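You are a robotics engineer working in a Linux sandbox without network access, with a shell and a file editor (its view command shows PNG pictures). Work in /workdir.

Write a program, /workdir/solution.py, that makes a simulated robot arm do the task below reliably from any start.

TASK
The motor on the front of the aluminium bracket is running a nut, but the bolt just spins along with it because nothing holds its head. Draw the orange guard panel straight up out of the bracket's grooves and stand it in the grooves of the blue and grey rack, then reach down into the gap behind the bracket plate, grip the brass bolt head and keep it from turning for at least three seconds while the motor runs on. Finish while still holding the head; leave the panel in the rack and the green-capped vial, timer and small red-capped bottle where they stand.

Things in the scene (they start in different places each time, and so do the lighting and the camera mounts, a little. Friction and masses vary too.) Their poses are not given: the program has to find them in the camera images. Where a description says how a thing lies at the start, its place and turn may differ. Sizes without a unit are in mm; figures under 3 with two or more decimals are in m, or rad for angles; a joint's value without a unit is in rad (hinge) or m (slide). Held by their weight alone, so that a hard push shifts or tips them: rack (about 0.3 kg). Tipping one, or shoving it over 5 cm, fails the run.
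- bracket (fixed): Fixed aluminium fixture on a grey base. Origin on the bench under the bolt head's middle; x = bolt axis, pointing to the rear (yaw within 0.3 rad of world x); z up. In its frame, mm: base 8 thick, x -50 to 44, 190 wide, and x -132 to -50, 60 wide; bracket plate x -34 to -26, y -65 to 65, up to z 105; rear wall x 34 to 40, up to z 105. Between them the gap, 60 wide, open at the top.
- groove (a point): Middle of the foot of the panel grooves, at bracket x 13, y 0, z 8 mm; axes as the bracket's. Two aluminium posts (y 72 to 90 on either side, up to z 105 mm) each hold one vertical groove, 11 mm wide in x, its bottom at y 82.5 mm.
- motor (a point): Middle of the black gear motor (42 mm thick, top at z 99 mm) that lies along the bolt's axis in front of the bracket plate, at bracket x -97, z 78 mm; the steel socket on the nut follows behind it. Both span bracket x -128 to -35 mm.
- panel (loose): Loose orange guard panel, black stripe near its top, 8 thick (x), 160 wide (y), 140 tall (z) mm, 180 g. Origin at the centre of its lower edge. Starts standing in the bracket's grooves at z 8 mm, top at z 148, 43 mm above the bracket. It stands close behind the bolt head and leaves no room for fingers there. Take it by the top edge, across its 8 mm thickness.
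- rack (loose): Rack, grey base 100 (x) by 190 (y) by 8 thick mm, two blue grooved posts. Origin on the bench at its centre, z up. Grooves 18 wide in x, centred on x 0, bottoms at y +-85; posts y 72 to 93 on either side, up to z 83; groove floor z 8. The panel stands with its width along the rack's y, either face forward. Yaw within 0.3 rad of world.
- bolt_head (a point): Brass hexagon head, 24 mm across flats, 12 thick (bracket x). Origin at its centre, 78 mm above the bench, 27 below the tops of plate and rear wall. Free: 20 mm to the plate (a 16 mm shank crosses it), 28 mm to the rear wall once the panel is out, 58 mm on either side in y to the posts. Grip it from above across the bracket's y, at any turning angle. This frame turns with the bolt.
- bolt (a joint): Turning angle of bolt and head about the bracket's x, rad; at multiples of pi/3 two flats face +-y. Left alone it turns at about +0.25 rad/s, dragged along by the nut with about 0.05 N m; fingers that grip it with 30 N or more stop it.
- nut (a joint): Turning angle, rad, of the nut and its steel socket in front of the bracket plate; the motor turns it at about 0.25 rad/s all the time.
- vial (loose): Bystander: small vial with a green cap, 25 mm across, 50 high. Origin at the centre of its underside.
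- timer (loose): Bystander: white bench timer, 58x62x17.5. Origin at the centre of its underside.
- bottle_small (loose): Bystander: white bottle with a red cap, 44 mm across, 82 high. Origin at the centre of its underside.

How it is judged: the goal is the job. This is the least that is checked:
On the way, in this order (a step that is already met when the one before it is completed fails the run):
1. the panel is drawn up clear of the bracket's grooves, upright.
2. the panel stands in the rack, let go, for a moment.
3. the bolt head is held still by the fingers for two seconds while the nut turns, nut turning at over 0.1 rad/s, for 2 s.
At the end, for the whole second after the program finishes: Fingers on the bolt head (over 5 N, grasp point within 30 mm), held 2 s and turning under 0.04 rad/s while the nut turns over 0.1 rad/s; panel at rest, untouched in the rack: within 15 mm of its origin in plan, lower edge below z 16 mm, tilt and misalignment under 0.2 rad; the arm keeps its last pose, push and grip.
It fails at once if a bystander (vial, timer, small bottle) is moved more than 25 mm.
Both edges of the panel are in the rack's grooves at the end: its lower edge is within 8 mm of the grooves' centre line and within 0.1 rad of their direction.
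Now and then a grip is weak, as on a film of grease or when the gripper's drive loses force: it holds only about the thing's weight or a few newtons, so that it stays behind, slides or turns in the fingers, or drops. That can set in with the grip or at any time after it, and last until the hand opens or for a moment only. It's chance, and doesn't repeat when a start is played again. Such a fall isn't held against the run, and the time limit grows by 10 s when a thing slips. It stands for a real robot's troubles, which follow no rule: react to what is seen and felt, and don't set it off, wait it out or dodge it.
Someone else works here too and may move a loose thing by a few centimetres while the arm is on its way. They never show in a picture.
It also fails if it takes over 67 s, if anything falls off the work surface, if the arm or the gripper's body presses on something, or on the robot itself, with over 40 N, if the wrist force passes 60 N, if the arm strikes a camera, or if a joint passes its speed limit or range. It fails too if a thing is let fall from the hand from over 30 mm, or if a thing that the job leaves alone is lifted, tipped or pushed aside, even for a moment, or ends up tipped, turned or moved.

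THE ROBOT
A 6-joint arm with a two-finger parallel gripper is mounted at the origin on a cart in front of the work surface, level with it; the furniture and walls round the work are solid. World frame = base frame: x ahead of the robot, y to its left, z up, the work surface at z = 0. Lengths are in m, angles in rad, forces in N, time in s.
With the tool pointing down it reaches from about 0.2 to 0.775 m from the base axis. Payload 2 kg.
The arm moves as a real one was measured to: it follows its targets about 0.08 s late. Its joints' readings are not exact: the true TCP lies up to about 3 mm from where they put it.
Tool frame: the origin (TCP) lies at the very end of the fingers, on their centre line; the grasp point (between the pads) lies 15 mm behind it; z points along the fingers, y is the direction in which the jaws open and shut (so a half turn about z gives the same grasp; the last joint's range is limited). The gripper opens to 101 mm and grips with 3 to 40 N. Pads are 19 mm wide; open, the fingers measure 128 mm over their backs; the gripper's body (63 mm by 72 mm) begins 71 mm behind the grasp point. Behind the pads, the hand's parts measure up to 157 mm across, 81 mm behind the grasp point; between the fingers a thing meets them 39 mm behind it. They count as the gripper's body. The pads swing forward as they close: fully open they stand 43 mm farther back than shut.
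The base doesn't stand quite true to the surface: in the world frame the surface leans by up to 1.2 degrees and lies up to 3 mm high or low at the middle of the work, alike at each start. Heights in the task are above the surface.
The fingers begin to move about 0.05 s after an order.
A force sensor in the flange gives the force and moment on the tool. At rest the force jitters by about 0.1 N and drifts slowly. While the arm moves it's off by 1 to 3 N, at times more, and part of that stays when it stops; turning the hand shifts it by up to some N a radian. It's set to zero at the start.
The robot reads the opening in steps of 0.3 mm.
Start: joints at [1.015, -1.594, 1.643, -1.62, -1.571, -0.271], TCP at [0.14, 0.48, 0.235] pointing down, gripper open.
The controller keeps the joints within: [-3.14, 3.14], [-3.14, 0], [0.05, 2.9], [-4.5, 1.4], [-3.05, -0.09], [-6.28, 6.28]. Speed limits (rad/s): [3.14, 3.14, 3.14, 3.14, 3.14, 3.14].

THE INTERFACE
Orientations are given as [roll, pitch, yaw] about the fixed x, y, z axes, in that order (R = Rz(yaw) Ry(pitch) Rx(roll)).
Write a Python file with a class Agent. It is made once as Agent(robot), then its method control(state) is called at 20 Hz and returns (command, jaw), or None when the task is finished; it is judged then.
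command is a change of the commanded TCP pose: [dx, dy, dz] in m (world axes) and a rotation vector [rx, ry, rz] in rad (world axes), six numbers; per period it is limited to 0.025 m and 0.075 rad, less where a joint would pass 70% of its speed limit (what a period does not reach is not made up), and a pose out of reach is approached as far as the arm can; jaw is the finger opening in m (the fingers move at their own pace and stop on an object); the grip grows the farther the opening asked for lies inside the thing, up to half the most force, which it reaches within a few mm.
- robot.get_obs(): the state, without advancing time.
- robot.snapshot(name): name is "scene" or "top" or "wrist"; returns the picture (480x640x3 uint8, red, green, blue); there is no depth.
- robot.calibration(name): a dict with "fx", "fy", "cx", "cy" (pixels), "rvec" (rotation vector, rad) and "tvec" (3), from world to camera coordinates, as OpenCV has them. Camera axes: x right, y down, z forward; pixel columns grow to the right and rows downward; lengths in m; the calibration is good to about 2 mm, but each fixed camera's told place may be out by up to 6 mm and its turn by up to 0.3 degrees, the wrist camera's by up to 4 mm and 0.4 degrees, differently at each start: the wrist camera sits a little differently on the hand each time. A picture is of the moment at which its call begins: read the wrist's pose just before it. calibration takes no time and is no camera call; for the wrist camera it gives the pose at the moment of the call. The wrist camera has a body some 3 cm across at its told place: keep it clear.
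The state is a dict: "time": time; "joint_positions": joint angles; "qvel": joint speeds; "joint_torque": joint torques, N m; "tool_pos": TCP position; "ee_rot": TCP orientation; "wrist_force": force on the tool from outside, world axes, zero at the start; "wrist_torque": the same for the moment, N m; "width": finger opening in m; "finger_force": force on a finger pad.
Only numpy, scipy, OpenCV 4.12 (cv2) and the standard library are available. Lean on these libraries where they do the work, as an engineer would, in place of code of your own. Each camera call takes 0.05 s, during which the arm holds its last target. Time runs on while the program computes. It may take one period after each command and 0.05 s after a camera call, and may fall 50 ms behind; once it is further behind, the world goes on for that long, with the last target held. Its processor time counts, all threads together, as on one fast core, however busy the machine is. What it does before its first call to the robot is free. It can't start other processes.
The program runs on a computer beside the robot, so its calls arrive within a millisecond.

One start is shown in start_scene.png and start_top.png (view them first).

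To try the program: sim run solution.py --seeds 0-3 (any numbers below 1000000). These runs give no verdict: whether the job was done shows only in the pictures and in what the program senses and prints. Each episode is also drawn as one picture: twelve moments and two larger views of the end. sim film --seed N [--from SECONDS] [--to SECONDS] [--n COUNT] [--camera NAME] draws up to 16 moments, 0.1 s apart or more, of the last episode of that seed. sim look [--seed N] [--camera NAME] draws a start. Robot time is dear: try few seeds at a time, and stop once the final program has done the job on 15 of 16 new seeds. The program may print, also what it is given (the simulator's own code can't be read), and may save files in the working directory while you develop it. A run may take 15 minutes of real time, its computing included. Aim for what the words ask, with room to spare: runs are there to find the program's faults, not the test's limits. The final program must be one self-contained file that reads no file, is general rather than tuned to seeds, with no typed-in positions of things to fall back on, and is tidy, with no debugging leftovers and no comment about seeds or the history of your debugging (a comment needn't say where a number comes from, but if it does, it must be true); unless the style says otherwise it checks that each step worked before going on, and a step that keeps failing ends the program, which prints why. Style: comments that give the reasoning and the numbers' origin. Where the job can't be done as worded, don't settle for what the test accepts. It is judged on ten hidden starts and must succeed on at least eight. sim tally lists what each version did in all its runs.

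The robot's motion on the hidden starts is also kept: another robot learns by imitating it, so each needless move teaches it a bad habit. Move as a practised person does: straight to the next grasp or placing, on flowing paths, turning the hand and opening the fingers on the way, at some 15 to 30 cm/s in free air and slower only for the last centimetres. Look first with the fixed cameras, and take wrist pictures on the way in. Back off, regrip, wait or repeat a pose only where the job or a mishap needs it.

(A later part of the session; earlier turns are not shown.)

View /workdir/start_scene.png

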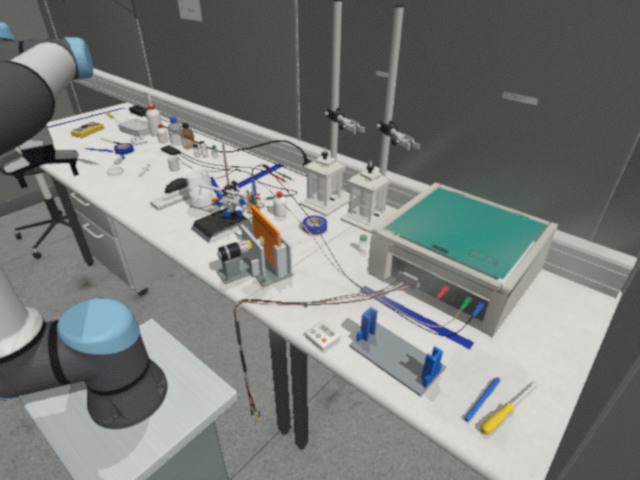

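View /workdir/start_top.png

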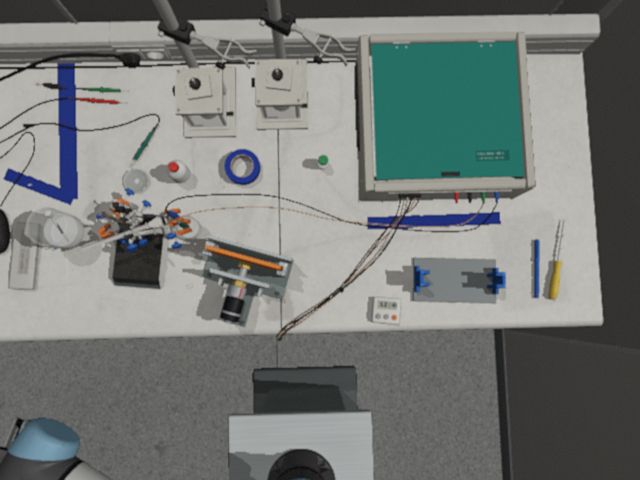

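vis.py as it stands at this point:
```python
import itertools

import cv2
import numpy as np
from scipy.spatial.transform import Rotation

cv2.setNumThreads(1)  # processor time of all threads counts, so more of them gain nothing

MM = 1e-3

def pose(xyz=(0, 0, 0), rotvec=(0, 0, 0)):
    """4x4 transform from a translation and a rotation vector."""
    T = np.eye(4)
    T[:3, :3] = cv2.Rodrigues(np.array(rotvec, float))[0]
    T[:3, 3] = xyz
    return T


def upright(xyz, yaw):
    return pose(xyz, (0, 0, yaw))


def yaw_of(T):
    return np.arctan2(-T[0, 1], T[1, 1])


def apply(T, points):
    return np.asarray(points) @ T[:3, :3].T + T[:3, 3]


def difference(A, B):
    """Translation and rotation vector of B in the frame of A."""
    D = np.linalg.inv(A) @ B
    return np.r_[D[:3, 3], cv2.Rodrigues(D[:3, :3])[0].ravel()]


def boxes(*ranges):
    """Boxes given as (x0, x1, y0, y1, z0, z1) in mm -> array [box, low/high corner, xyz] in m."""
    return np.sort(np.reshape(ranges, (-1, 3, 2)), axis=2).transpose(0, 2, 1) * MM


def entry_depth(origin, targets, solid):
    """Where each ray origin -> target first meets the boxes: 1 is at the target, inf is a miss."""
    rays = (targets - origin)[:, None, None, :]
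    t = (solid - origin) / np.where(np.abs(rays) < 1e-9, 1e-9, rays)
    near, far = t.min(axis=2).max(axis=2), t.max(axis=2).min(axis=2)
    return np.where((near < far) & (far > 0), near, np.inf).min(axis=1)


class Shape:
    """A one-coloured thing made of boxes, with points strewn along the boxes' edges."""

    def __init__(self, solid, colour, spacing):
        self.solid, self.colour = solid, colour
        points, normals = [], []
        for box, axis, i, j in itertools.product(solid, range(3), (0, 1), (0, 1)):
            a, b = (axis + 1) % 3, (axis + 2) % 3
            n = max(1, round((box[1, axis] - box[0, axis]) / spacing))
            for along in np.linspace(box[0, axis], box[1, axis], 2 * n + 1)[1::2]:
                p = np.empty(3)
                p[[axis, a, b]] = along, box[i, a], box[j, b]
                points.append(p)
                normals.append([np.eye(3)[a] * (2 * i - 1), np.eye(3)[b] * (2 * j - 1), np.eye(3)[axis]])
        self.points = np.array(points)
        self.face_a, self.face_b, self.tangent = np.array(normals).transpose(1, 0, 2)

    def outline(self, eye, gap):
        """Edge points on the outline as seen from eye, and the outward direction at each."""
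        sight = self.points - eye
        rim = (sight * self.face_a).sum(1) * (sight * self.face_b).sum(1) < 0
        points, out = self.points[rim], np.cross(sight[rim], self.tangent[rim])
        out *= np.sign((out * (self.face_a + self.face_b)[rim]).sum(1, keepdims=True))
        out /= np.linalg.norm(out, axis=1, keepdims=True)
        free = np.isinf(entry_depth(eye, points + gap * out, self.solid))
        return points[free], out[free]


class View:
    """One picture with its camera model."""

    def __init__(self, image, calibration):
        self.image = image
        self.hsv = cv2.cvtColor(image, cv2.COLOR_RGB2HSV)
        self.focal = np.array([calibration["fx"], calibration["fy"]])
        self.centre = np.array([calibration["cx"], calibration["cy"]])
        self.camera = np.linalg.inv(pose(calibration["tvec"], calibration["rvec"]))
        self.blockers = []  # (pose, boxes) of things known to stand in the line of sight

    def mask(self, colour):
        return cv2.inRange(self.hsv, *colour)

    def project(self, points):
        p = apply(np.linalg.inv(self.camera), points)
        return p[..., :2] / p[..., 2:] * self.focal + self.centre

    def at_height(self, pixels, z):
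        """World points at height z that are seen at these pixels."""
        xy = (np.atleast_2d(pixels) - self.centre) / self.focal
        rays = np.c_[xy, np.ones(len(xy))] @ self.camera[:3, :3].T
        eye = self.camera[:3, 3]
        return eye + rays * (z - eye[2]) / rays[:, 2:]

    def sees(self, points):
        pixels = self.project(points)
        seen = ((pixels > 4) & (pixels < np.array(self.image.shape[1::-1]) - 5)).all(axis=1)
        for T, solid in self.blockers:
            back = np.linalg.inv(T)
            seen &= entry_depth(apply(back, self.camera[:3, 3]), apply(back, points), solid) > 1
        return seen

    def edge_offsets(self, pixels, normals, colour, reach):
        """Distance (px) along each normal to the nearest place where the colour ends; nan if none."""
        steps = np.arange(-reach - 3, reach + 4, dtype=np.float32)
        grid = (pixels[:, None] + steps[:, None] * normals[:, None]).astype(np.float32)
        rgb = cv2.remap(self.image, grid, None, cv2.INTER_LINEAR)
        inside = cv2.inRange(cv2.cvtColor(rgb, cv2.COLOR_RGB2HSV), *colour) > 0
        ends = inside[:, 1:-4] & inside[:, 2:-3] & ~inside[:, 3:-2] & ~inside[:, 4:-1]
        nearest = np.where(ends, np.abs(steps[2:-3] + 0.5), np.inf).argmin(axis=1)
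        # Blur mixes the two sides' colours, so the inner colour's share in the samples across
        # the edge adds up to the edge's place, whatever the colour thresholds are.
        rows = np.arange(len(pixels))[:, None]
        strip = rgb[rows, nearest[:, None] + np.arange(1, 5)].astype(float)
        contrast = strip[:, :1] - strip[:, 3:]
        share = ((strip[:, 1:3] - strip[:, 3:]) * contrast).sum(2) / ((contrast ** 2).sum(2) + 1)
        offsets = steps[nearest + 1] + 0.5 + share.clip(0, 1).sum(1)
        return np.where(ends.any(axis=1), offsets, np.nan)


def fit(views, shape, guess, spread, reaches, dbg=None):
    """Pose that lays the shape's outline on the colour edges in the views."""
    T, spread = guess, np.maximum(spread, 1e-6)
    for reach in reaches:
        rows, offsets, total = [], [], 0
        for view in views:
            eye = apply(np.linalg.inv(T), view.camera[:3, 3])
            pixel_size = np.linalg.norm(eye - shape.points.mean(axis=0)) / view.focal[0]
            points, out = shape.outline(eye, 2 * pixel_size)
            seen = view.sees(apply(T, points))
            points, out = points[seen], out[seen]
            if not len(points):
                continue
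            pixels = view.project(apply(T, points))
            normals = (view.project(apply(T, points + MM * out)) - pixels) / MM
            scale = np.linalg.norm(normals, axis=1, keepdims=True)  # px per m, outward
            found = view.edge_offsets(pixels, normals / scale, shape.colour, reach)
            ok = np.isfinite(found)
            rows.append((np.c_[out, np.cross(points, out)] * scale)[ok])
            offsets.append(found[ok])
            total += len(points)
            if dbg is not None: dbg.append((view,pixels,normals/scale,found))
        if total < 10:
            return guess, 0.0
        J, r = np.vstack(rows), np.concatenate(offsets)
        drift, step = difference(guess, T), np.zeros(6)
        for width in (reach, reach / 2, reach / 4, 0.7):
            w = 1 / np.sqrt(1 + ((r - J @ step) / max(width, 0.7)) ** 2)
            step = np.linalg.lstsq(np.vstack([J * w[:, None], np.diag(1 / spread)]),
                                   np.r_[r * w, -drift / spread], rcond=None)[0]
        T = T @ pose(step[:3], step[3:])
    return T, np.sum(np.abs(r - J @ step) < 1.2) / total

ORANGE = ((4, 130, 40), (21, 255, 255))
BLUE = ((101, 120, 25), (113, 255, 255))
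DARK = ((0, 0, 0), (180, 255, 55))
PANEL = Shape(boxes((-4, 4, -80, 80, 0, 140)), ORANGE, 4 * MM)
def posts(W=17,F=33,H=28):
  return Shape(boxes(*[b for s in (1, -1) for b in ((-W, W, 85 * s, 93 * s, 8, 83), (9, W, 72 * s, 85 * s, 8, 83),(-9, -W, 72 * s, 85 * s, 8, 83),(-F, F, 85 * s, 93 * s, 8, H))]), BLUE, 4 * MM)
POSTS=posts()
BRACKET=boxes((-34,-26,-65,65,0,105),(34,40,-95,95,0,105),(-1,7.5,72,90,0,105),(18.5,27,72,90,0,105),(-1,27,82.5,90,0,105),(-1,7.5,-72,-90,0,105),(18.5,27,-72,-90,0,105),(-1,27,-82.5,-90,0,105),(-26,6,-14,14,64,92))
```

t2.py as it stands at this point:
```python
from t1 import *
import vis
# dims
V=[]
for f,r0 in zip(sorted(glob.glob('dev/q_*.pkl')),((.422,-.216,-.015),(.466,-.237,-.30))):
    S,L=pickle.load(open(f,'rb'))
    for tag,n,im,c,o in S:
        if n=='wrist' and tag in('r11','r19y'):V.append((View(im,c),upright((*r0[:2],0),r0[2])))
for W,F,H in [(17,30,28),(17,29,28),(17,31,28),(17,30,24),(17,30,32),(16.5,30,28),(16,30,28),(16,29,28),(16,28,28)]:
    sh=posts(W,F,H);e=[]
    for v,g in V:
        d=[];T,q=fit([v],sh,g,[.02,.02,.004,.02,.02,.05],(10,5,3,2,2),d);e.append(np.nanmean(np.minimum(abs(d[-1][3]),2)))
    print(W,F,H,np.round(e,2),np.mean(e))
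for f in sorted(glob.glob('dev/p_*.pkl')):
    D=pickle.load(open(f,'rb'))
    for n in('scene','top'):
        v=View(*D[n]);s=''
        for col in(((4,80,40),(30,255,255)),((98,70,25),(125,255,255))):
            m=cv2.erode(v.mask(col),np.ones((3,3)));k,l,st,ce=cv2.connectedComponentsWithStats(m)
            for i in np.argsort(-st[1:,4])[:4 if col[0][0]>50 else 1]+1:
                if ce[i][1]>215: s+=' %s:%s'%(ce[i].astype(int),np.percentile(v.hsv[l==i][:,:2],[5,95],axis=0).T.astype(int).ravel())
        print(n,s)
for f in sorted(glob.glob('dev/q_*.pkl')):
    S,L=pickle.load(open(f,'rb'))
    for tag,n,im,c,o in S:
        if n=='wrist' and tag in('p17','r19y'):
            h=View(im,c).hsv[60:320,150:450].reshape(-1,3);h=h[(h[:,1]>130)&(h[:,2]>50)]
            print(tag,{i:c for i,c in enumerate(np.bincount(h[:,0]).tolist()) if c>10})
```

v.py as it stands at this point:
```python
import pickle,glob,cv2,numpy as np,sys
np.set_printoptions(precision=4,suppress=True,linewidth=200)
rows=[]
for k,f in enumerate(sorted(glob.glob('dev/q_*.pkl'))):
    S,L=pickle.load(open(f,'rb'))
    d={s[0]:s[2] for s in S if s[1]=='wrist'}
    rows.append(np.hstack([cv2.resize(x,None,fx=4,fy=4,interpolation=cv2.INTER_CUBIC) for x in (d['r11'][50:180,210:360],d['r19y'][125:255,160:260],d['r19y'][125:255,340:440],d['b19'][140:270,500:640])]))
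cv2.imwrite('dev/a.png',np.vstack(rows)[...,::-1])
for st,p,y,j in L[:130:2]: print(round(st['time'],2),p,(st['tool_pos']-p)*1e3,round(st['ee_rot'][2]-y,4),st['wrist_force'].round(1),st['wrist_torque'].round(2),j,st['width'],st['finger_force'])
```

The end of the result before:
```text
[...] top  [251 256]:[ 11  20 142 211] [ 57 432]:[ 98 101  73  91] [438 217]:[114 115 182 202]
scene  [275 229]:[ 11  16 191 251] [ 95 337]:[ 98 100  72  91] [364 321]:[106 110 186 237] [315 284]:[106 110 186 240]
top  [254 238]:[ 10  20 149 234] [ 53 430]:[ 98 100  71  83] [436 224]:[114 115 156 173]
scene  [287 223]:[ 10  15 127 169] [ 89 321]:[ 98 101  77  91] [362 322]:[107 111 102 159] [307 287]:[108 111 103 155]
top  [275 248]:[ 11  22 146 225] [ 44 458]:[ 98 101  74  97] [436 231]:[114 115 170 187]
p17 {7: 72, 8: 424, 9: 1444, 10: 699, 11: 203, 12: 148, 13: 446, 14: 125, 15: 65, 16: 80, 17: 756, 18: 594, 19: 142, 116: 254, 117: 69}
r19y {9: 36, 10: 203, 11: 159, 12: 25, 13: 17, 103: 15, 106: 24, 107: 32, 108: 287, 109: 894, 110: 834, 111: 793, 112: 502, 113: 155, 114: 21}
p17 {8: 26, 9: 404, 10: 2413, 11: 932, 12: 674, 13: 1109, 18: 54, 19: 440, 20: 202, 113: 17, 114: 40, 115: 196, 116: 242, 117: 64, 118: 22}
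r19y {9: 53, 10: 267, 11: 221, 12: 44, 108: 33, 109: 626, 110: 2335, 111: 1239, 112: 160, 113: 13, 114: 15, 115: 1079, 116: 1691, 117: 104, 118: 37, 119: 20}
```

```bash
cd /workdir; cat > solution.py <<'E'
"""Move the guard panel from the bracket to the rack, then hold the bolt head still.

Seeing: the top camera finds panel and rack roughly. The wrist camera, its mount corrected from
the fingertips in its own picture, measures them on the way in. The scene camera looks in under
the arm, so it tells whether the rack was moved and where the panel ended up. A pose is found by
laying the outline of a box model on the colour edges in the picture.

Moving: the commanded pose is a sum of overlapping smooth strokes, so lifting flows into carrying
and a correction from a picture is one more small stroke. The job is a generator that yields once
per control period.

Sizes come from the task description unless a comment says otherwise.
"""
import itertools

import cv2
import numpy as np
from scipy.spatial.transform import Rotation

cv2.setNumThreads(1)  # the processor time of all threads counts, so more of them gain nothing

MM = 1e-3
PERIOD = 0.05
LAG = 0.1  # the arm's 0.08 s delay, in whole periods


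# ---------------------------------------------------------------- geometry

def pose(xyz=(0, 0, 0), rotvec=(0, 0, 0)):
    """4x4 transform from a translation and a rotation vector."""
    T = np.eye(4)
    T[:3, :3] = cv2.Rodrigues(np.array(rotvec, float))[0]
    T[:3, 3] = xyz
    return T


def raised(T, height):
    return T @ pose((0, 0, height))


def yaw_of(T):
    return np.arctan2(T[1, 0], T[0, 0])


def moved(T, shift=(0, 0, 0), turn=0.0):
    """T shifted in world axes and turned about its own z."""
    return pose(shift) @ T @ pose(rotvec=(0, 0, turn))


def apply(T, points):
    return np.asarray(points) @ T[:3, :3].T + T[:3, 3]


def difference(A, B):
    """Translation and rotation vector of B in the frame of A."""
    D = np.linalg.inv(A) @ B
    return np.r_[D[:3, 3], cv2.Rodrigues(D[:3, :3])[0].ravel()]


def tool_pose(state):
    return pose(state["tool_pos"], Rotation.from_euler("xyz", state["ee_rot"]).as_rotvec())


def boxes(*ranges):
    """Boxes given as (x0, x1, y0, y1, z0, z1) in mm -> array [box, low/high corner, xyz] in m."""
    return np.sort(np.reshape(ranges, (-1, 3, 2)), axis=2).transpose(0, 2, 1) * MM


def mirrored(*ranges):
    """The boxes together with their mirror images in y."""
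    half = np.array(ranges, float)
    return boxes(*half, *(half * (1, 1, -1, -1, 1, 1)))


def entry_depth(eye, targets, solid):
    """Where each ray from eye to a target first meets the boxes: 1 at the target, inf if never."""
    rays = (targets - eye)[:, None, None, :]
    t = (solid - eye) / np.where(np.abs(rays) < 1e-9, 1e-9, rays)
    near, far = t.min(axis=2).max(axis=2), t.max(axis=2).min(axis=2)
    return np.where((near < far) & (far > 0), near, np.inf).min(axis=1)


# ---------------------------------------------------------------- seeing

class Shape:
    """A one-coloured thing made of boxes, with points strewn along the boxes' edges."""

    def __init__(self, solid, colour, spacing):
        self.solid, self.colour = solid, colour
        self.middle = solid.mean(axis=(0, 1))
        axes, samples = np.eye(3), []
        for box, along, i, j in itertools.product(solid, range(3), (0, 1), (0, 1)):
            a, b = (along + 1) % 3, (along + 2) % 3
            count = max(1, round((box[1, along] - box[0, along]) / spacing))
            for s in np.linspace(box[0, along], box[1, along], 2 * count + 1)[1::2]:
                point = s * axes[along] + box[i, a] * axes[a] + box[j, b] * axes[b]
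                samples.append([point, axes[along], axes[a] * (2 * i - 1), axes[b] * (2 * j - 1)])
        self.points, self.tangent, self.face_a, self.face_b = np.transpose(samples, (1, 0, 2))

    def outline(self, eye, gap):
        """The edge points on the outline as seen from eye, and the outward direction at each."""
        sight = self.points - eye
        rim = (sight * self.face_a).sum(axis=1) * (sight * self.face_b).sum(axis=1) < 0
        points, out = self.points[rim], np.cross(sight[rim], self.tangent[rim])
        out *= np.sign((out * (self.face_a + self.face_b)[rim]).sum(axis=1, keepdims=True))
        out /= np.linalg.norm(out, axis=1, keepdims=True)
        # An edge in front of another of the thing's own boxes shows no change of colour.
        free = np.isinf(entry_depth(eye, points + gap * out, self.solid))
        return points[free], out[free]


class View:
    """One picture with its camera model."""

    def __init__(self, image, calibration):
        self.image = image
        self.focal = np.array([calibration["fx"], calibration["fy"]])
        self.centre = np.array([calibration["cx"], calibration["cy"]])
        self.camera = np.linalg.inv(pose(calibration["tvec"], calibration["rvec"]))
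        self.tool = None    # wrist pictures: the tool's pose at that moment
        self.blockers = []  # (pose, boxes) of things known to stand in the line of sight

    def mask(self, colour):
        return cv2.inRange(cv2.cvtColor(self.image, cv2.COLOR_RGB2HSV), *colour)

    def blobs(self, colour, least_area):
        """The pixels (u, v) of each patch of this colour."""
        count, labels, stats, _ = cv2.connectedComponentsWithStats(self.mask(colour))
        return [np.argwhere(labels[v:v + h, u:u + w] == i)[:, ::-1] + (u, v)
                for i, (u, v, w, h, area) in zip(range(1, count), stats[1:]) if area >= least_area]

    def project(self, points):
        p = apply(np.linalg.inv(self.camera), points)
        return p[..., :2] / p[..., 2:] * self.focal + self.centre

    def at_height(self, pixels, z):
        """The world points at height z that are seen at these pixels."""
        xy = (pixels - self.centre) / self.focal
        rays = np.insert(xy, 2, 1, axis=-1) @ self.camera[:3, :3].T
        eye = self.camera[:3, 3]
        return eye + rays * (z - eye[2]) / rays[..., 2:]

    def outline(self, shape, T):
        """The visible outline of the shape at pose T: pixels, outward unit normals, and how far
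        (px) each point moves outward per unit of the pose's six coordinates."""
        eye = apply(np.linalg.inv(T), self.camera[:3, 3])
        points, out = shape.outline(eye, 2 * np.linalg.norm(eye - shape.middle) / self.focal[0])
        world = apply(T, points)
        pixels = self.project(world)
        seen = ((pixels > 4) & (pixels < np.array(self.image.shape[1::-1]) - 5)).all(axis=1)
        for place, solid in self.blockers:
            back = np.linalg.inv(place)
            seen &= entry_depth(apply(back, self.camera[:3, 3]), apply(back, world), solid) > 1
        normals = (self.project(apply(T, points + MM * out)) - pixels) / MM
        scale = np.linalg.norm(normals, axis=1, keepdims=True)
        return pixels[seen], (normals / scale)[seen], (np.c_[out, np.cross(points, out)] * scale)[seen]

    def edge_offsets(self, pixels, normals, colour, reach):
        """Distance (px) along each normal to the nearest place where the colour ends, or nan."""
        steps = np.arange(-reach - 3, reach + 4)
        grid = (pixels[:, None] + steps[:, None] * normals[:, None]).astype(np.float32)
        rgb = cv2.remap(self.image, grid, None, cv2.INTER_LINEAR)
        inside = cv2.inRange(cv2.cvtColor(rgb, cv2.COLOR_RGB2HSV), *colour) > 0
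        ends = inside[:, 1:-4] & inside[:, 2:-3] & ~inside[:, 3:-2] & ~inside[:, 4:-1]
        nearest = np.where(ends, np.abs(steps[2:-3] + 0.5), np.inf).argmin(axis=1)
        # Blur mixes the colours of the two sides. The inner colour's shares in the samples across
        # the edge add up to its place, which thus hardly depends on the colour thresholds.
        strip = rgb[np.arange(len(pixels))[:, None], nearest[:, None] + np.arange(6)].astype(float)
        contrast = strip[:, :1] - strip[:, -1:]
        share = ((strip[:, 1:-1] - strip[:, -1:]) * contrast).sum(2) / ((contrast ** 2).sum(2) + 1)
        return np.where(ends.any(axis=1), steps[nearest] + 0.5 + share.clip(0, 1).sum(1), np.nan)


def search(view, shape, guess, span, turns=(0.0,)):
    """Slide the outline over the picture, up to span px either way, and return the pose at the
    guess's height that has most of the colour just inside the outline and least just outside."""
    margin = span + 8
    mask = cv2.GaussianBlur(view.mask(shape.colour).astype(np.float32) / 255, (0, 0), 1.0)
    mask = cv2.copyMakeBorder(mask, *[margin] * 4, cv2.BORDER_CONSTANT)
    best_score, best = 0.0, guess
    for turn in turns:
        T = moved(guess, turn=turn)
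        pixels, normals, _ = view.outline(shape, T)
        if len(pixels) < 10:
            continue
        low, high = pixels.min(axis=0).astype(int) - 4, pixels.max(axis=0).astype(int) + 5
        template = np.zeros((high - low)[::-1], np.float32)
        for side in (1, -1):
            u, v = np.round(pixels - low - 2 * side * normals).astype(int).T
            np.add.at(template, (v, u), side / len(pixels))
        (u0, v0), (u1, v1) = low + margin - span, high + margin + span
        _, score, _, corner = cv2.minMaxLoc(cv2.matchTemplate(mask[v0:v1, u0:u1], template, cv2.TM_CCORR))
        if score > best_score:
            middle = apply(T, shape.middle)
            found = view.at_height(view.project(middle) + corner - span, middle[2])
            best_score, best = score, moved(T, found - middle)
    return best


def fit(views, shape, guess, spread, reaches=(6, 4, 3, 2)):
    """The pose that lays the shape's outline on the colour edges, and the share of the outline
    that then lies on one. spread is how far each of the guess's six coordinates (own axes) may be
    out; reaches are the distances (px) within which an edge is sought in successive rounds."""
    T, stiffness = guess, 1 / np.maximum(spread, 1e-6)
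    for reach in reaches:
        outlines = [(view, *view.outline(shape, T)) for view in views]
        outlines = [outline for outline in outlines if len(outline[1]) >= 10]
        if not outlines:
            return guess, 0.0
        offsets = np.concatenate([view.edge_offsets(pixels, normals, shape.colour, reach)
                                  for view, pixels, normals, _ in outlines])
        found = np.isfinite(offsets)
        J, r = np.vstack([outline[3] for outline in outlines])[found], offsets[found]
        drift, step = difference(guess, T), np.zeros(6)
        for width in np.geomspace(reach, 0.7, 4):  # ever stricter weights drop cables and the like
            w = 1 / np.hypot(1, (r - J @ step) / width)
            step = np.linalg.lstsq(np.vstack([J * w[:, None], np.diag(stiffness)]),
                                   np.r_[r * w, -drift * stiffness], rcond=None)[0]
        T = T @ pose(step[:3], step[3:])
    return T, np.sum(np.abs(r - J @ step) < 1.5) / len(offsets)


# OpenCV HSV bounds, read from pictures under several lightings.
ORANGE = ((4, 100, 40), (19, 255, 255))
BRASS = ((14, 90, 45), (32, 255, 255))
BLUE = ((102, 80, 30), (118, 255, 255))
POST_BLUE = ((102, 100, 30), (112, 255, 255))  # leaves out the tape on the bench (hue 114-117)
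BLACK = ((0, 0, 0), (180, 255, 55))

PANEL_HEIGHT = 140 * MM
FLOOR = 8 * MM            # the grooves' floor, in bracket and rack alike
BRACKET_DEPTH = 97 * MM   # of the grooves
RACK_DEPTH = 75 * MM
PANEL = Shape(boxes((-4, 4, -80, 80, 0, 140)), ORANGE, 4 * MM)
# The posts' outer width (33 mm) and their feet were measured in wrist pictures.
POSTS = Shape(mirrored((-16.5, 16.5, 85, 93, 8, 83), (9, 16.5, 72, 85, 8, 83),
                       (-9, -16.5, 72, 85, 8, 83), (-30, 30, 85, 93, 8, 32)), BLUE, 4 * MM)
# What hides the panel in the bracket, about the panel's own origin: plate, rear wall, bolt, posts.
BRACKET = mirrored((-47, -39, 0, 65, 0, 97), (21, 27, 0, 95, 0, 97), (-39, -7, 0, 14, 56, 84),
                   (-14, -5.5, 72, 90, 0, 97), (5.5, 14, 72, 90, 0, 97), (-14, 14, 82.5, 90, 0, 97))
HEAD = np.array([-13, 0, 70]) * MM  # the bolt head, about the same origin

# Spreads for fit(). The bench leans by up to 0.02 rad and the fixed cameras are out by up to 1 cm.
ON_BENCH = (0.02, 0.02, 0.001, 0, 0, 0.05)
STANDING = (0.01, 0.01, 0.002, 0.005, 0.01, 0.02)
ACROSS_JAWS = (0.002, 0.001, 0.0002, 0.001, 0.01, 0.01)  # closing jaws square the panel up
ALONG_JAWS = (0.0001, 0.01, 0.02, 0.1, 0.001, 0.001)     # a slip stays in the pads' plane
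GOOD_FIT = 0.5  # a true match has well over half of its outline on an edge


def find_panel(top):
    """The standing panel in the top picture: the best match among the long orange patches."""
    matches = []
    for blob in top.blobs(ORANGE, 200):
        points = top.at_height(blob, FLOOR + PANEL_HEIGHT)[:, :2].astype(np.float32)
        dx, dy, x, y = cv2.fitLine(points, cv2.DIST_L2, 0, 0.01, 0.01).ravel()
        if 0.13 < np.ptp(points @ (dx, dy)) < 0.19 and abs(dy) > 0.8:
            guess = pose((x, y, FLOOR), (0, 0, -np.arctan(dx / dy)))
            matches.append(fit([top], PANEL, guess, ON_BENCH))
    return max(matches, key=lambda match: match[1], default=(None, 0.0))


def find_rack(top):
    """The rack in the top picture: the best match among pairs of blue patches some 17 cm apart."""
    posts = [top.at_height(blob.mean(axis=0), 0.05) for blob in top.blobs(POST_BLUE, 50)]
    matches = []
    for a, b in itertools.combinations(posts, 2):
        dx, dy, _ = a - b
        if 0.145 < np.hypot(dx, dy) < 0.195 and abs(dx) < 0.6 * abs(dy):
            guess = pose((a + b) / 2 * (1, 1, 0), (0, 0, -np.arctan(dx / dy)))
            matches.append(fit([top], POSTS, guess, ON_BENCH))
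    return max(matches, key=lambda match: match[1], default=(None, 0.0))


def wrist_mount_error(view, state):
    """Correction (tool frame) of the wrist camera's told pose, from the wide-open pads, whose
    place on the hand is known: 19 mm wide and 43 mm behind the TCP."""
    tool, half = tool_pose(state), state["width"] / 2 / MM
    eye = apply(np.linalg.inv(tool), view.camera[:3, 3])
    pads = Shape(mirrored((-9.5, 9.5, half, half + 4, -58, -43)) - eye, BLACK, MM)
    told = tool @ pose(eye)  # the error turns about the camera
    seen, match = fit([view], pads, told, [0.003] * 3 + [0.004] * 3, (14, 6, 3, 2))
    # Only the inner half of a pad's outline stands against the floor; the rest meets the finger.
    if match < GOOD_FIT / 2:
        return np.eye(4)
    return np.linalg.inv(tool) @ told @ np.linalg.inv(seen) @ tool


def hand_boxes(width):
    """Fingers and linkage in the tool frame, generously, as things that block the wrist camera."""
    half = width / 2 / MM
    return mirrored((-11, 11, half - 1, half + 16, -40, 1), (-20, 20, 0, 80, -120, -35))


# ---------------------------------------------------------------- moving

DOWN = pose(rotvec=(np.pi, 0, 0))
SPEED = 0.2      # m/s, mean of a stroke in free air; its peak is pi/2 times that, 0.31
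TURN_RATE = 0.85  # rad/s, mean; the peak stays under the command limit of 1.5


class Path:
    """The commanded tool pose (x, y, z, roll, pitch, yaw from pointing down) as a sum of strokes,
    each with a half-sine speed profile."""

    def __init__(self, tool):
        self.now = self.coordinates(tool)
        self.sent = self.now.copy()
        self.strokes = []  # [displacement, duration, time since its start]

    @staticmethod
    def coordinates(T):
        return np.r_[T[:3, 3], Rotation.from_matrix((T @ DOWN)[:3, :3]).as_euler("xyz")]

    @staticmethod
    def share(duration, age):
        return (1 - np.cos(np.pi * np.clip(age / duration, 0, 1))) / 2

    def gap_to(self, T):
        """What is missing to the tool pose T once all strokes have run out."""
        ahead = sum(delta * (1 - self.share(duration, age)) for delta, duration, age in self.strokes)
        return self.coordinates(T) - self.now - ahead

    def time_for(self, T):
        """Duration of a stroke to T; the square root keeps short ones under about 1 m/s2."""
        gap = self.gap_to(T)
        distance = np.linalg.norm(gap[:3])
        return max(distance / SPEED, 2.3 * np.sqrt(distance), np.linalg.norm(gap[3:]) / TURN_RATE, 0.2)

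    def add(self, delta, duration, delay=0.0):
        self.strokes.append([np.asarray(delta, float), duration, -delay])

    def steer(self, T, duration=None, delay=0.0):
        """Add the stroke that makes the path end at T, and return when it will be over."""
        duration = duration or self.time_for(T)
        self.add(self.gap_to(T), duration, delay)
        return delay + duration

    def stop(self, at=None):
        """Drop all strokes; given the actual pose, also take back what the arm still lags."""
        self.strokes = []
        if at is not None:
            self.now = self.coordinates(at)

    def command(self):
        """Advance by one period and return the change of pose, within the controller's limits."""
        for stroke in self.strokes:
            delta, duration, age = stroke
            self.now += delta * (self.share(duration, age + PERIOD) - self.share(duration, age))
            stroke[2] += PERIOD
        self.strokes = [stroke for stroke in self.strokes if stroke[2] < stroke[1] - 1e-9]
        step = self.now - self.sent
        step /= max(1, np.linalg.norm(step[:3]) / 0.024, np.linalg.norm(step[3:]) / 0.072)
        before, after = Rotation.from_euler("xyz", [self.sent[3:], self.sent[3:] + step[3:]])
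        self.sent += step
        return np.r_[step[:3], (after * before.inv()).as_rotvec()]


# ---------------------------------------------------------------- the job

# The fingertips go 35 mm over the panel's top edge: whole pads on it, 8 mm above the bracket.
BITE = 35 * MM
PANEL_GRASP = pose((0, 0, PANEL_HEIGHT - BITE), (0, 0, np.pi / 2)) @ DOWN
# The pads' middle is 15 mm behind the TCP, and about 2 mm more at the head's width.
HEAD_GRASP = pose((0, 0, -17 * MM)) @ DOWN
PANEL_OPENING = 36 * MM  # 14 mm spare on each side, more than the top camera's error
HEAD_OPENING = 44 * MM   # the head is 27.7 mm over its corners
BUMP = 12.0              # N: well above the sensor's error in motion, well below the 40 N limit
FIRM = 12.0              # N on a pad: a sound grip gives 20, a weak one a few
HOLD_TIME = 3.5          # s: the three asked for, and some to spare
TRIES = 4


class Failure(Exception):
    """The job cannot go on."""


class Mishap(Exception):
    """A step went wrong in a way that may be put right."""


class Agent:
    def __init__(self, robot):
        self.robot = robot
        self.state = robot.get_obs()
        self.path = Path(tool_pose(self.state))
        self.jaw = self.state["width"]
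        self.mount = np.eye(4)        # correction of the wrist camera's told pose
        self.seat = None              # the panel's pose in the bracket
        self.rack = None
        self.rack_in_scene = None     # the rack as the scene camera, with its own error, places it
        self.held = None              # the panel's pose in the tool frame while it is gripped
        self.held_at_first = None
        self.job = self.run()

    def control(self, state):
        self.state = state
        try:
            next(self.job)
        except StopIteration:
            return None
        except Failure as failure:
            self.report(f"giving up: {failure}")
            return None
        return self.path.command(), self.jaw

    def report(self, text):
        print(f"{self.state['time']:5.2f} s  {text}")

    def run(self):
        self.survey()
        yield from self.move_panel()
        yield from self.hold_head()
        self.report("done: the panel stands in the rack and the bolt head is held")

    # ------------------------------------------------------------ looking

    def look(self, name):
        state = self.robot.get_obs()
        calibration = self.robot.calibration(name)
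        view = View(self.robot.snapshot(name), calibration)
        view.tool = tool_pose(state)
        if name == "wrist":
            view.camera = view.tool @ self.mount @ np.linalg.inv(view.tool) @ view.camera
            view.blockers.append((view.tool, hand_boxes(state["width"])))
        return view

    def survey(self):
        """Find panel and rack with the fixed cameras and true up the wrist camera."""
        for _ in range(TRIES):
            top = self.look("top")
            (self.seat, panel_match), (self.rack, rack_match) = find_panel(top), find_rack(top)
            if min(panel_match, rack_match) > GOOD_FIT:
                break
        else:
            raise Failure(f"the top camera shows no {'panel' if panel_match <= GOOD_FIT else 'rack'}")
        scene = self.look("scene")
        self.rack_in_scene, _ = fit([scene], POSTS, search(scene, POSTS, self.rack, 12), ON_BENCH)
        wrist = self.look("wrist")
        wrist.blockers.clear()
        self.mount = wrist_mount_error(wrist, self.state)

    def follow_rack(self):
        """Apply any move of the rack that the scene camera shows. Only the change is used, so the
        camera's own error drops out."""
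        scene, before = self.look("scene"), self.rack_in_scene
        if self.held is not None:
            scene.blockers.append((scene.tool @ self.held, PANEL.solid))
        spread = np.multiply(ON_BENCH, (1, 1, 0, 1, 1, 1))
        after, match = fit([scene], POSTS, before, spread, (3, 2))
        if match < 0.75:  # 35 px are some 8 cm
            guess = search(scene, POSTS, before, 35, np.linspace(-0.24, 0.24, 7))
            after, match = max((after, match), fit([scene], POSTS, guess, spread), key=lambda m: m[1])
        change = difference(before, after)
        if match > GOOD_FIT and np.linalg.norm(change[:2]) + 0.08 * abs(change[5]) > 3 * MM:
            self.report(f"the rack was moved by {np.linalg.norm(change[:2]) / MM:.0f} mm")
            self.rack = moved(self.rack, after[:3, 3] - before[:3, 3], change[5])
            self.rack_in_scene = after
        return scene

    def measure_rack(self, view):
        """Refine the rack's pose from a wrist picture. The far post is mostly behind the fingers,
        so height, lean and yaw may change but little."""
        view.blockers.append((view.tool @ self.held, PANEL.solid))
        guess = search(view, POSTS, self.rack, 20)
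        rack, match = fit([view], POSTS, guess, (0.01, 0.01, 0.001, 0.001, 0.001, 0.003))
        if match > GOOD_FIT:
            self.rack = rack
        return match > GOOD_FIT

    def check_grip(self):
        """Update the panel's pose in the hand from a wrist picture. Return the picture and how far
        the panel's lower corners have slipped since it was gripped."""
        view = self.look("wrist")
        panel, match = fit([view], PANEL, view.tool @ self.held, ALONG_JAWS, (14, 8, 4, 2))
        if match > GOOD_FIT:
            self.held = np.linalg.inv(view.tool) @ panel
        corners = [(0, 80 * MM, 0), (0, -80 * MM, 0)]
        slip = apply(self.held, corners) - apply(self.held_at_first, corners)
        return view, np.linalg.norm(slip, axis=1).max()

    def panel_stands_at(self, place, blocker):
        """Whether the scene camera shows the panel upright at this pose, within its own error."""
        scene = self.look("scene")
        scene.blockers.append(blocker)
        guess = search(scene, PANEL, place, 10)
        panel, match = fit([scene], PANEL, guess, (0.005, 0.005, 0.005, 0.01, 0.1, 0.02))
        off = difference(place, panel)
        return match > GOOD_FIT and np.linalg.norm(off[:3]) < 0.02 and np.linalg.norm(off[3:]) < 0.18

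    def panel_in_rack(self):
        self.follow_rack()
        return self.panel_stands_at(raised(self.rack_in_scene, FLOOR), (self.rack_in_scene, POSTS.solid))

    # ------------------------------------------------------------ small moves

    def wait(self, duration):
        """Let the path run on, watching for a knock and for the loss of the panel."""
        for _ in range(round(duration / PERIOD)):
            yield
            if np.linalg.norm(self.state["wrist_force"]) > BUMP:
                self.path.stop(at=tool_pose(self.state))
                raise Mishap("the hand met something")
            if self.held is not None and self.state["width"] < 4 * MM:
                self.path.stop()
                self.held = None
                raise Mishap("the panel slipped out of the fingers")

    def coast(self, duration):
        """Let the path run on unguarded, for moves that relieve a contact."""
        for _ in range(round(duration / PERIOD)):
            yield

    def set_opening(self, opening):
        self.jaw, self.held = opening, None
        for _ in range(20):
            yield
            if self.state["width"] > opening - 10 * MM:  # clear of the thing; the rest on the way
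                return
        raise Failure("the fingers do not open")

    def close_on(self, least, most):
        """Close on a thing that cannot give way sideways. The hand gives way instead, along the
        jaws, until both pads press alike."""
        self.jaw, zero, calm = 0.0, self.state["wrist_force"], 0
        for _ in range(30):
            yield
            axis = tool_pose(self.state)[:3, 1]
            push = (self.state["wrist_force"] - zero) @ axis
            if abs(push) > 3:
                self.path.add(np.r_[axis * np.clip(0.03 * MM * push, -MM, MM), 0, 0, 0], PERIOD)
            calm = calm + 1 if self.state["finger_force"] > FIRM and abs(push) < 5 else 0
            if calm >= 2:
                break
        if not least < self.state["width"] < most:
            raise Mishap(f"the fingers closed to {self.state['width'] / MM:.0f} mm")
        if self.state["finger_force"] < FIRM:
            raise Mishap("the grip is weak")

    def set_down(self, floor):
        """Lower the held panel until it bears on the floor of the grooves at this pose."""
        to_tool = np.linalg.inv(self.held)
        # Vision gives the height to about 3 mm, so the last part is felt for, at 2 cm/s.
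        end = self.path.steer(raised(floor, 4 * MM) @ to_tool,
                              1.3 * self.path.time_for(floor @ to_tool))
        yield from self.wait(end - LAG)
        zero = self.state["wrist_force"][2]
        for _ in range(16):
            self.path.add(np.r_[-floor[:3, 2] * MM, 0, 0, 0], PERIOD)
            yield
            if self.state["wrist_force"][2] - zero > 3:
                break
        self.path.stop(at=tool_pose(self.state))

    # ------------------------------------------------------------ the panel

    def move_panel(self):
        for attempt in range(TRIES):
            try:
                yield from (self.reach_panel() if attempt == 0 else self.return_to_panel())
                yield from self.grip_panel()
                yield from self.draw_panel()
                yield from self.stand_in_rack()
                return
            except Mishap as mishap:
                self.report(mishap)
            yield from self.set_opening(PANEL_OPENING)
            yield from self.coast(0.3)  # what has slipped must come to rest before it is sought
            if self.panel_in_rack():
                return
            if not self.panel_stands_at(self.seat, (self.seat, BRACKET)):
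                raise Failure("the panel stands in neither bracket nor rack, and lying it is too "
                              "wide for the fingers")
        raise Failure("the panel could not be drawn out")

    def measure_panel(self, views, guess):
        views[-1].blockers.append((guess, BRACKET))
        panel, match = fit(views, PANEL, search(views[-1], PANEL, guess, 25), STANDING)
        return panel if match > GOOD_FIT else None

    def reach_panel(self):
        """Swing over to the panel and sink onto its top edge, correcting from wrist pictures."""
        self.jaw, rough, views = PANEL_OPENING, self.seat, []
        grasp = rough @ PANEL_GRASP
        travel = self.path.steer(moved(grasp, (0, 0, self.path.gap_to(grasp)[2] * -1)))
        # When the travel ends the descent is half done, the fingertips 25 mm above the panel.
        self.path.steer(grasp, 1.5, delay=travel - 0.75)
        for pause in (travel - 0.65, 0.35, 0.3):
            yield from self.wait(pause)
            views.append(self.look("wrist"))
            panel = self.measure_panel(views, self.seat)
            if panel is None:
                views.pop()
            else:
                self.seat = panel
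                self.path.steer(panel @ PANEL_GRASP, 0.5)
        if not views:
            self.path.stop()
            raise Mishap("the wrist camera did not find the panel")
        # The top camera is out by much the same at the rack, which stands on the same leaning bench.
        self.rack = self.seat @ np.linalg.inv(rough) @ self.rack
        yield from self.wait(0.55)
        self.jaw = PANEL_OPENING / 2
        yield from self.wait(0.2)

    def return_to_panel(self):
        """Go back to the panel in the bracket: directly if the open fingers are still in line with
        it, otherwise over its top edge."""
        grasp = self.seat @ PANEL_GRASP
        if np.linalg.norm(self.path.gap_to(grasp)[:2]) > 8 * MM:
            above = moved(grasp, (0, 0, BITE + 20 * MM))
            rise = max(0.0, self.path.gap_to(above)[2])
            self.path.add((0, 0, rise, 0, 0, 0), 0.5)
            yield from self.coast(0.4 if rise else 0)
            yield from self.wait(self.path.steer(above) - 0.2)
        panel = self.measure_panel([self.look("wrist")], self.seat)
        if panel is not None and abs(difference(self.seat, panel)[2]) < 5 * MM:
            grasp = panel @ PANEL_GRASP
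        yield from self.wait(self.path.steer(grasp))

    def grip_panel(self):
        self.follow_rack()
        yield from self.close_on(5 * MM, 11 * MM)
        view = self.look("wrist")
        view.blockers.append((self.seat, BRACKET))
        off = difference(self.seat @ PANEL_GRASP, view.tool)
        guess = view.tool @ pose((-off[0], 0, -off[2])) @ np.linalg.inv(PANEL_GRASP)
        panel, match = fit([view], PANEL, guess, ACROSS_JAWS)
        self.held = self.held_at_first = np.linalg.inv(view.tool) @ (panel if match > GOOD_FIT else guess)

    def draw_panel(self):
        """Draw the panel up along the grooves, to 28 mm above the bracket. A grip that slips is
        renewed here, where the grooves can still take the panel back."""
        self.path.add(np.r_[self.seat[:3, 2] * (BRACKET_DEPTH + 28 * MM), 0, 0, 0], 1.1)
        for pause in (0.35, 0.35):  # the hand has risen about 20 and 80 mm
            yield from self.wait(pause)
            if self.check_grip()[1] > 5 * MM or self.state["finger_force"] < FIRM:
                self.path.stop()
                yield from self.wait(LAG)
                self.check_grip()
                yield from self.set_down(self.seat)
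                raise Mishap("the panel slipped in the fingers and was put back")
        yield from self.wait(0.15)  # the lower edge is now 12 mm above the grooves

    def over_rack(self, height):
        """The tool pose that holds the panel's lower edge this high over the rack's floor."""
        return raised(self.rack, FLOOR + height) @ np.linalg.inv(self.held)

    def stand_in_rack(self):
        """Carry the panel over, sinking only at the end, when it is past the bracket; put it in."""
        hover = RACK_DEPTH + 16 * MM
        sink = self.path.gap_to(self.over_rack(hover))[2]
        travel = self.path.steer(moved(self.over_rack(hover), (0, 0, -sink)))
        self.path.steer(self.over_rack(hover), 0.8, delay=travel - 0.7)
        yield from self.wait(travel - 0.55)
        self.follow_rack()
        self.measure_rack(self.check_grip()[0])
        yield from self.wait(max(0.45, self.path.steer(self.over_rack(hover)) - LAG))
        for _ in range(TRIES):
            yield from self.line_up(hover)
            try:
                yield from self.set_down(raised(self.rack, FLOOR))
                break
            except Mishap as mishap:
                if self.held is None:
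                    raise
                self.report(f"{mishap} on the way into the rack")
                self.check_grip()
                self.path.add((0, 0, self.path.gap_to(self.over_rack(hover))[2], 0, 0, 0), 0.6)
                yield from self.coast(0.6)
        else:
            raise Failure("the panel does not go into the rack's grooves")
        yield from self.set_opening(HEAD_OPENING)
        if not self.panel_in_rack():
            raise Failure("the panel does not stand in the rack after letting go")

    def line_up(self, height):
        """Make sure that the panel is over the grooves, which leave 5 mm on every side."""
        for _ in range(2 * TRIES):
            self.follow_rack()
            seen = self.measure_rack(self.check_grip()[0])
            gap = self.path.gap_to(self.over_rack(height))
            if seen and np.linalg.norm(gap[:2]) + 0.08 * np.linalg.norm(gap[3:]) < 4 * MM:
                self.path.steer(self.over_rack(height), 0.25)  # over before the posts are reached
                return
            yield from self.wait(self.path.steer(self.over_rack(height)))
        raise Failure("the panel could not be lined up with the rack")

    # ------------------------------------------------------------ the bolt

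    def measure_head(self, head):
        """The head's pose corrected by the middle of its brass patch in a wrist picture: a hexagon
        is symmetric about its centre at any angle. None if no such patch is near."""
        view = self.look("wrist")
        shifts = [view.at_height(blob.mean(axis=0), head[2, 3]) - head[:3, 3]
                  for blob in view.blobs(BRASS, 300)]
        shift = min(shifts, key=np.linalg.norm, default=None)
        return moved(head, shift) if shift is not None and np.linalg.norm(shift) < 10 * MM else None

    def reach_head(self):
        """Rise off the panel, swing back with a quarter turn and sink into the bracket's gap."""
        self.jaw, head = HEAD_OPENING, self.seat @ pose(HEAD)
        over_panel = self.rack[2, 3] + FLOOR + PANEL_HEIGHT + 25 * MM
        rise = max(0.0, over_panel - self.path.now[2])
        self.path.add((0, 0, rise, 0, 0, 0), 0.6)
        yield from self.coast(0.4 if rise else 0)
        grasp = head @ HEAD_GRASP
        travel = self.path.steer(moved(grasp, (0, 0, -self.path.gap_to(grasp)[2])))
        # When the travel ends the fingertips are still some 25 mm above the bracket.
        self.path.steer(grasp, 1.5, delay=travel - 0.6)
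        seen = False
        for pause in (travel - 0.2, 0.3):
            yield from self.wait(pause)
            measured = self.measure_head(head)
            if measured is not None:
                head, seen = measured, True
                self.path.steer(head @ HEAD_GRASP, 0.4)
        if not seen:
            self.report("no clear view of the bolt head: going by the panel's seat")
        yield from self.wait(0.8)

    def keep_still(self):
        """Hold until the head has stood still for HOLD_TIME. A hexagon that turns changes the
        opening between 24 and 27.7 mm, so a steady opening under a firm grip shows that it stands."""
        since, width = self.state["time"], self.state["width"]
        deadline = since + 3 * HOLD_TIME
        while self.state["time"] < since + HOLD_TIME:
            yield
            if self.state["finger_force"] < FIRM or self.state["time"] > deadline:
                raise Mishap("the grip on the bolt head gave way")
            if abs(self.state["width"] - width) > 0.45 * MM:  # more than one step of the reading
                since, width = self.state["time"], self.state["width"]

    def hold_head(self):
        in_gap = False
        for _ in range(TRIES):
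            try:
                if not in_gap:
                    yield from self.reach_head()
                    in_gap = True
                yield from self.close_on(22 * MM, 30 * MM)
                yield from self.keep_still()
                return
            except Mishap as mishap:
                self.report(mishap)
            yield from self.set_opening(HEAD_OPENING)
        raise Failure("the bolt head could not be held still")
E
cat > tail.py <<'E'


# ---- development logging
import pickle, time as _t
_A=Agent; _fit=fit; _FITS=[]; _NOW=[0]
def fit(views,shape,guess,spread,reaches=(6,4,3,2)):
    T,q=_fit(views,shape,guess,spread,reaches)
    _FITS.append((_NOW[0],[v.idx for v in views],'panel' if shape is PANEL else 'posts' if shape is POSTS else 'pads',guess,T,q));return T,q
class Agent(_A):
    def __init__(s,robot):
        s.log=[];s.views=[];s.msgs=[];_FITS.clear();_A.__init__(s,robot)
    def look(s,name):
        v=_A.look(s,name);v.idx=len(s.views);v.name=name;v.t=s.state['time'];s.views.append(v);return v
    def report(s,t): s.msgs.append((s.state['time'],str(t)));_A.report(s,t)
    def control(s,st):
        _NOW[0]=st['time'];t=_t.process_time()
        r=_A.control(s,st)
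        s.log.append((st,s.path.sent.copy(),s.jaw,_t.process_time()-t,s.held))
        if DEV_WATCH and r is not None and s.jaw==0 and 0.02<st['width']<.03 and len(s.log)%14==0: s.look('wrist')
        if r is None:
            for n in('wrist','scene','top'): s.look(n)
            nm='dev/r_%s_%04d.pkl'%(DEV_TAG,abs(s.views[0].camera[0,3]*1e6)%1e4);print(nm)
            pickle.dump(dict(log=s.log,views=[v.__dict__ for v in s.views],fits=_FITS,msgs=s.msgs,seat=s.seat,rack=s.rack,mount=s.mount),open(nm,'wb'))
        return r
E
cat > mk.sh <<'E'
(cat solution.py; echo "DEV_TAG='$1'; DEV_WATCH=${2:-0}"; cat tail.py) > dev_run.py
E
cat > t3.py <<'E'
from solution import *
import pickle,glob,time
np.set_printoptions(precision=4,suppress=True,linewidth=200)
def six(T): return np.r_[T[:3,3]*1e3,T[0,2],T[1,2],yaw_of(T)]
for f in sorted(glob.glob('dev/p_*.pkl')):
    D=pickle.load(open(f,'rb'));top=View(*D['top']);sc=View(*D['scene']);t=time.process_time()
    p,q=find_panel(top);r,q2=find_rack(top);t1=time.process_time()-t
    r2,q3=fit([sc],POSTS,search(sc,POSTS,r,12),ON_BENCH);t=time.process_time()
    g=search(sc,POSTS,moved(r2,(.03,-.04,0),.15),35,np.linspace(-.24,.24,7));r3,q4=fit([sc],POSTS,g,np.multiply(ON_BENCH,(1,1,0,1,1,1)))
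    print(six(p),round(q,2),six(r),round(q2,2),round(t1,3),'\n   ',difference(r,r2)*1e3,round(q3,2),difference(r2,r3)*1e3,round(q4,2),round(time.process_time()-t,3))
for f,r0 in zip(sorted(glob.glob('dev/q_*.pkl')),((.422,-.216,-.015),(.466,-.237,-.30))):
    S,L=pickle.load(open(f,'rb'))
    for tag,n,im,c,o in S:
        if n=='scene':
            sc=View(im,c);r2,q3=fit([sc],POSTS,search(sc,POSTS,pose((*r0[:2],0),(0,0,r0[2])),12),np.multiply(ON_BENCH,(1,1,0,1,1,1)));print(tag,six(r2),q3)
E
python3 t3.py
```

```text
[523.0621  22.1672   7.7987   0.      -0.       0.0366] 0.75 [ 443.6055 -382.2181    0.4273    0.        0.        0.0141] 0.91 0.016 
    [ 0.4501  6.7745 -0.247   0.     -0.      8.694 ] 0.96 [-0.0137 -0.0281 -0.      0.     -0.     -0.2561] 0.97 0.026
[511.473  116.5554   7.9558   0.       0.       0.266 ] 0.84 [ 432.0381 -296.6807    0.0393    0.        0.        0.0229] 0.92 0.021 
    [ 6.864  -8.1435 -0.2237  0.      0.      2.3773] 0.98 [ 0.013   0.0124 -0.      0.      0.     -0.3181] 0.98 0.027
[529.3809  56.6715   7.9122   0.       0.      -0.2961] 0.95 [ 470.9783 -235.8582    0.2045    0.        0.       -0.3031] 0.93 0.015 
    [-1.1089 -0.8842 -0.167  -0.      0.     10.0829] 0.85 [ 0.0157  0.02   -0.     -0.      0.      0.0583] 0.85 0.026
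[499.1089 104.9926   8.054    0.      -0.      -0.2372] 0.86 [ 431.8954 -389.489     0.4536    0.        0.       -0.2167] 0.86 0.015 
    [-6.974   3.27   -0.6244  0.     -0.     14.3591] 0.96 [ 0.1272  0.0504 -0.      0.     -0.      0.2028] 0.96 0.027
[540.1029  96.193    7.951    0.       0.      -0.1373] 0.8 [ 464.3612 -184.2397    0.012     0.        0.       -0.1639] 0.91 0.014 
    [ 2.6895  0.5901 -0.5156  0.     -0.     16.3819] 0.97 [ 0.03    0.0361 -0.      0.     -0.      0.2499] 0.97 0.025
[534.6455  40.5097   8.025    0.       0.      -0.2542] 0.92 [ 418.5677 -212.4127    0.1043    0.        0.       -0.0221] 0.84 0.015 
    [ 2.911  -0.7663 -0.1245  0.      0.     21.5054] 0.92 [-0.412  -0.4277  0.      0.      0.     -0.1897] 0.92 0.025
start [ 421.4413 -213.1834   -0.        0.       -0.       -0.001 ] 0.9116022099447514
p22 [ 421.4273 -213.3669   -0.        0.       -0.       -0.0017] 0.9447513812154696
r24 [ 421.2311 -213.4249   -0.        0.       -0.       -0.0002] 0.9226519337016574
b19 [ 421.4861 -213.3183   -0.        0.       -0.       -0.0022] 0.9447513812154696
start [ 469.6862 -236.3252   -0.        0.       -0.       -0.2939] 0.8542713567839196
p22 [ 469.5412 -236.3653   -0.       -0.       -0.       -0.2929] 0.8492462311557789
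r24 [ 469.3556 -236.7219   -0.        0.       -0.       -0.2954] 0.8592964824120602
b19 [ 469.5715 -236.393    -0.        0.       -0.       -0.293 ] 0.864321608040201
```

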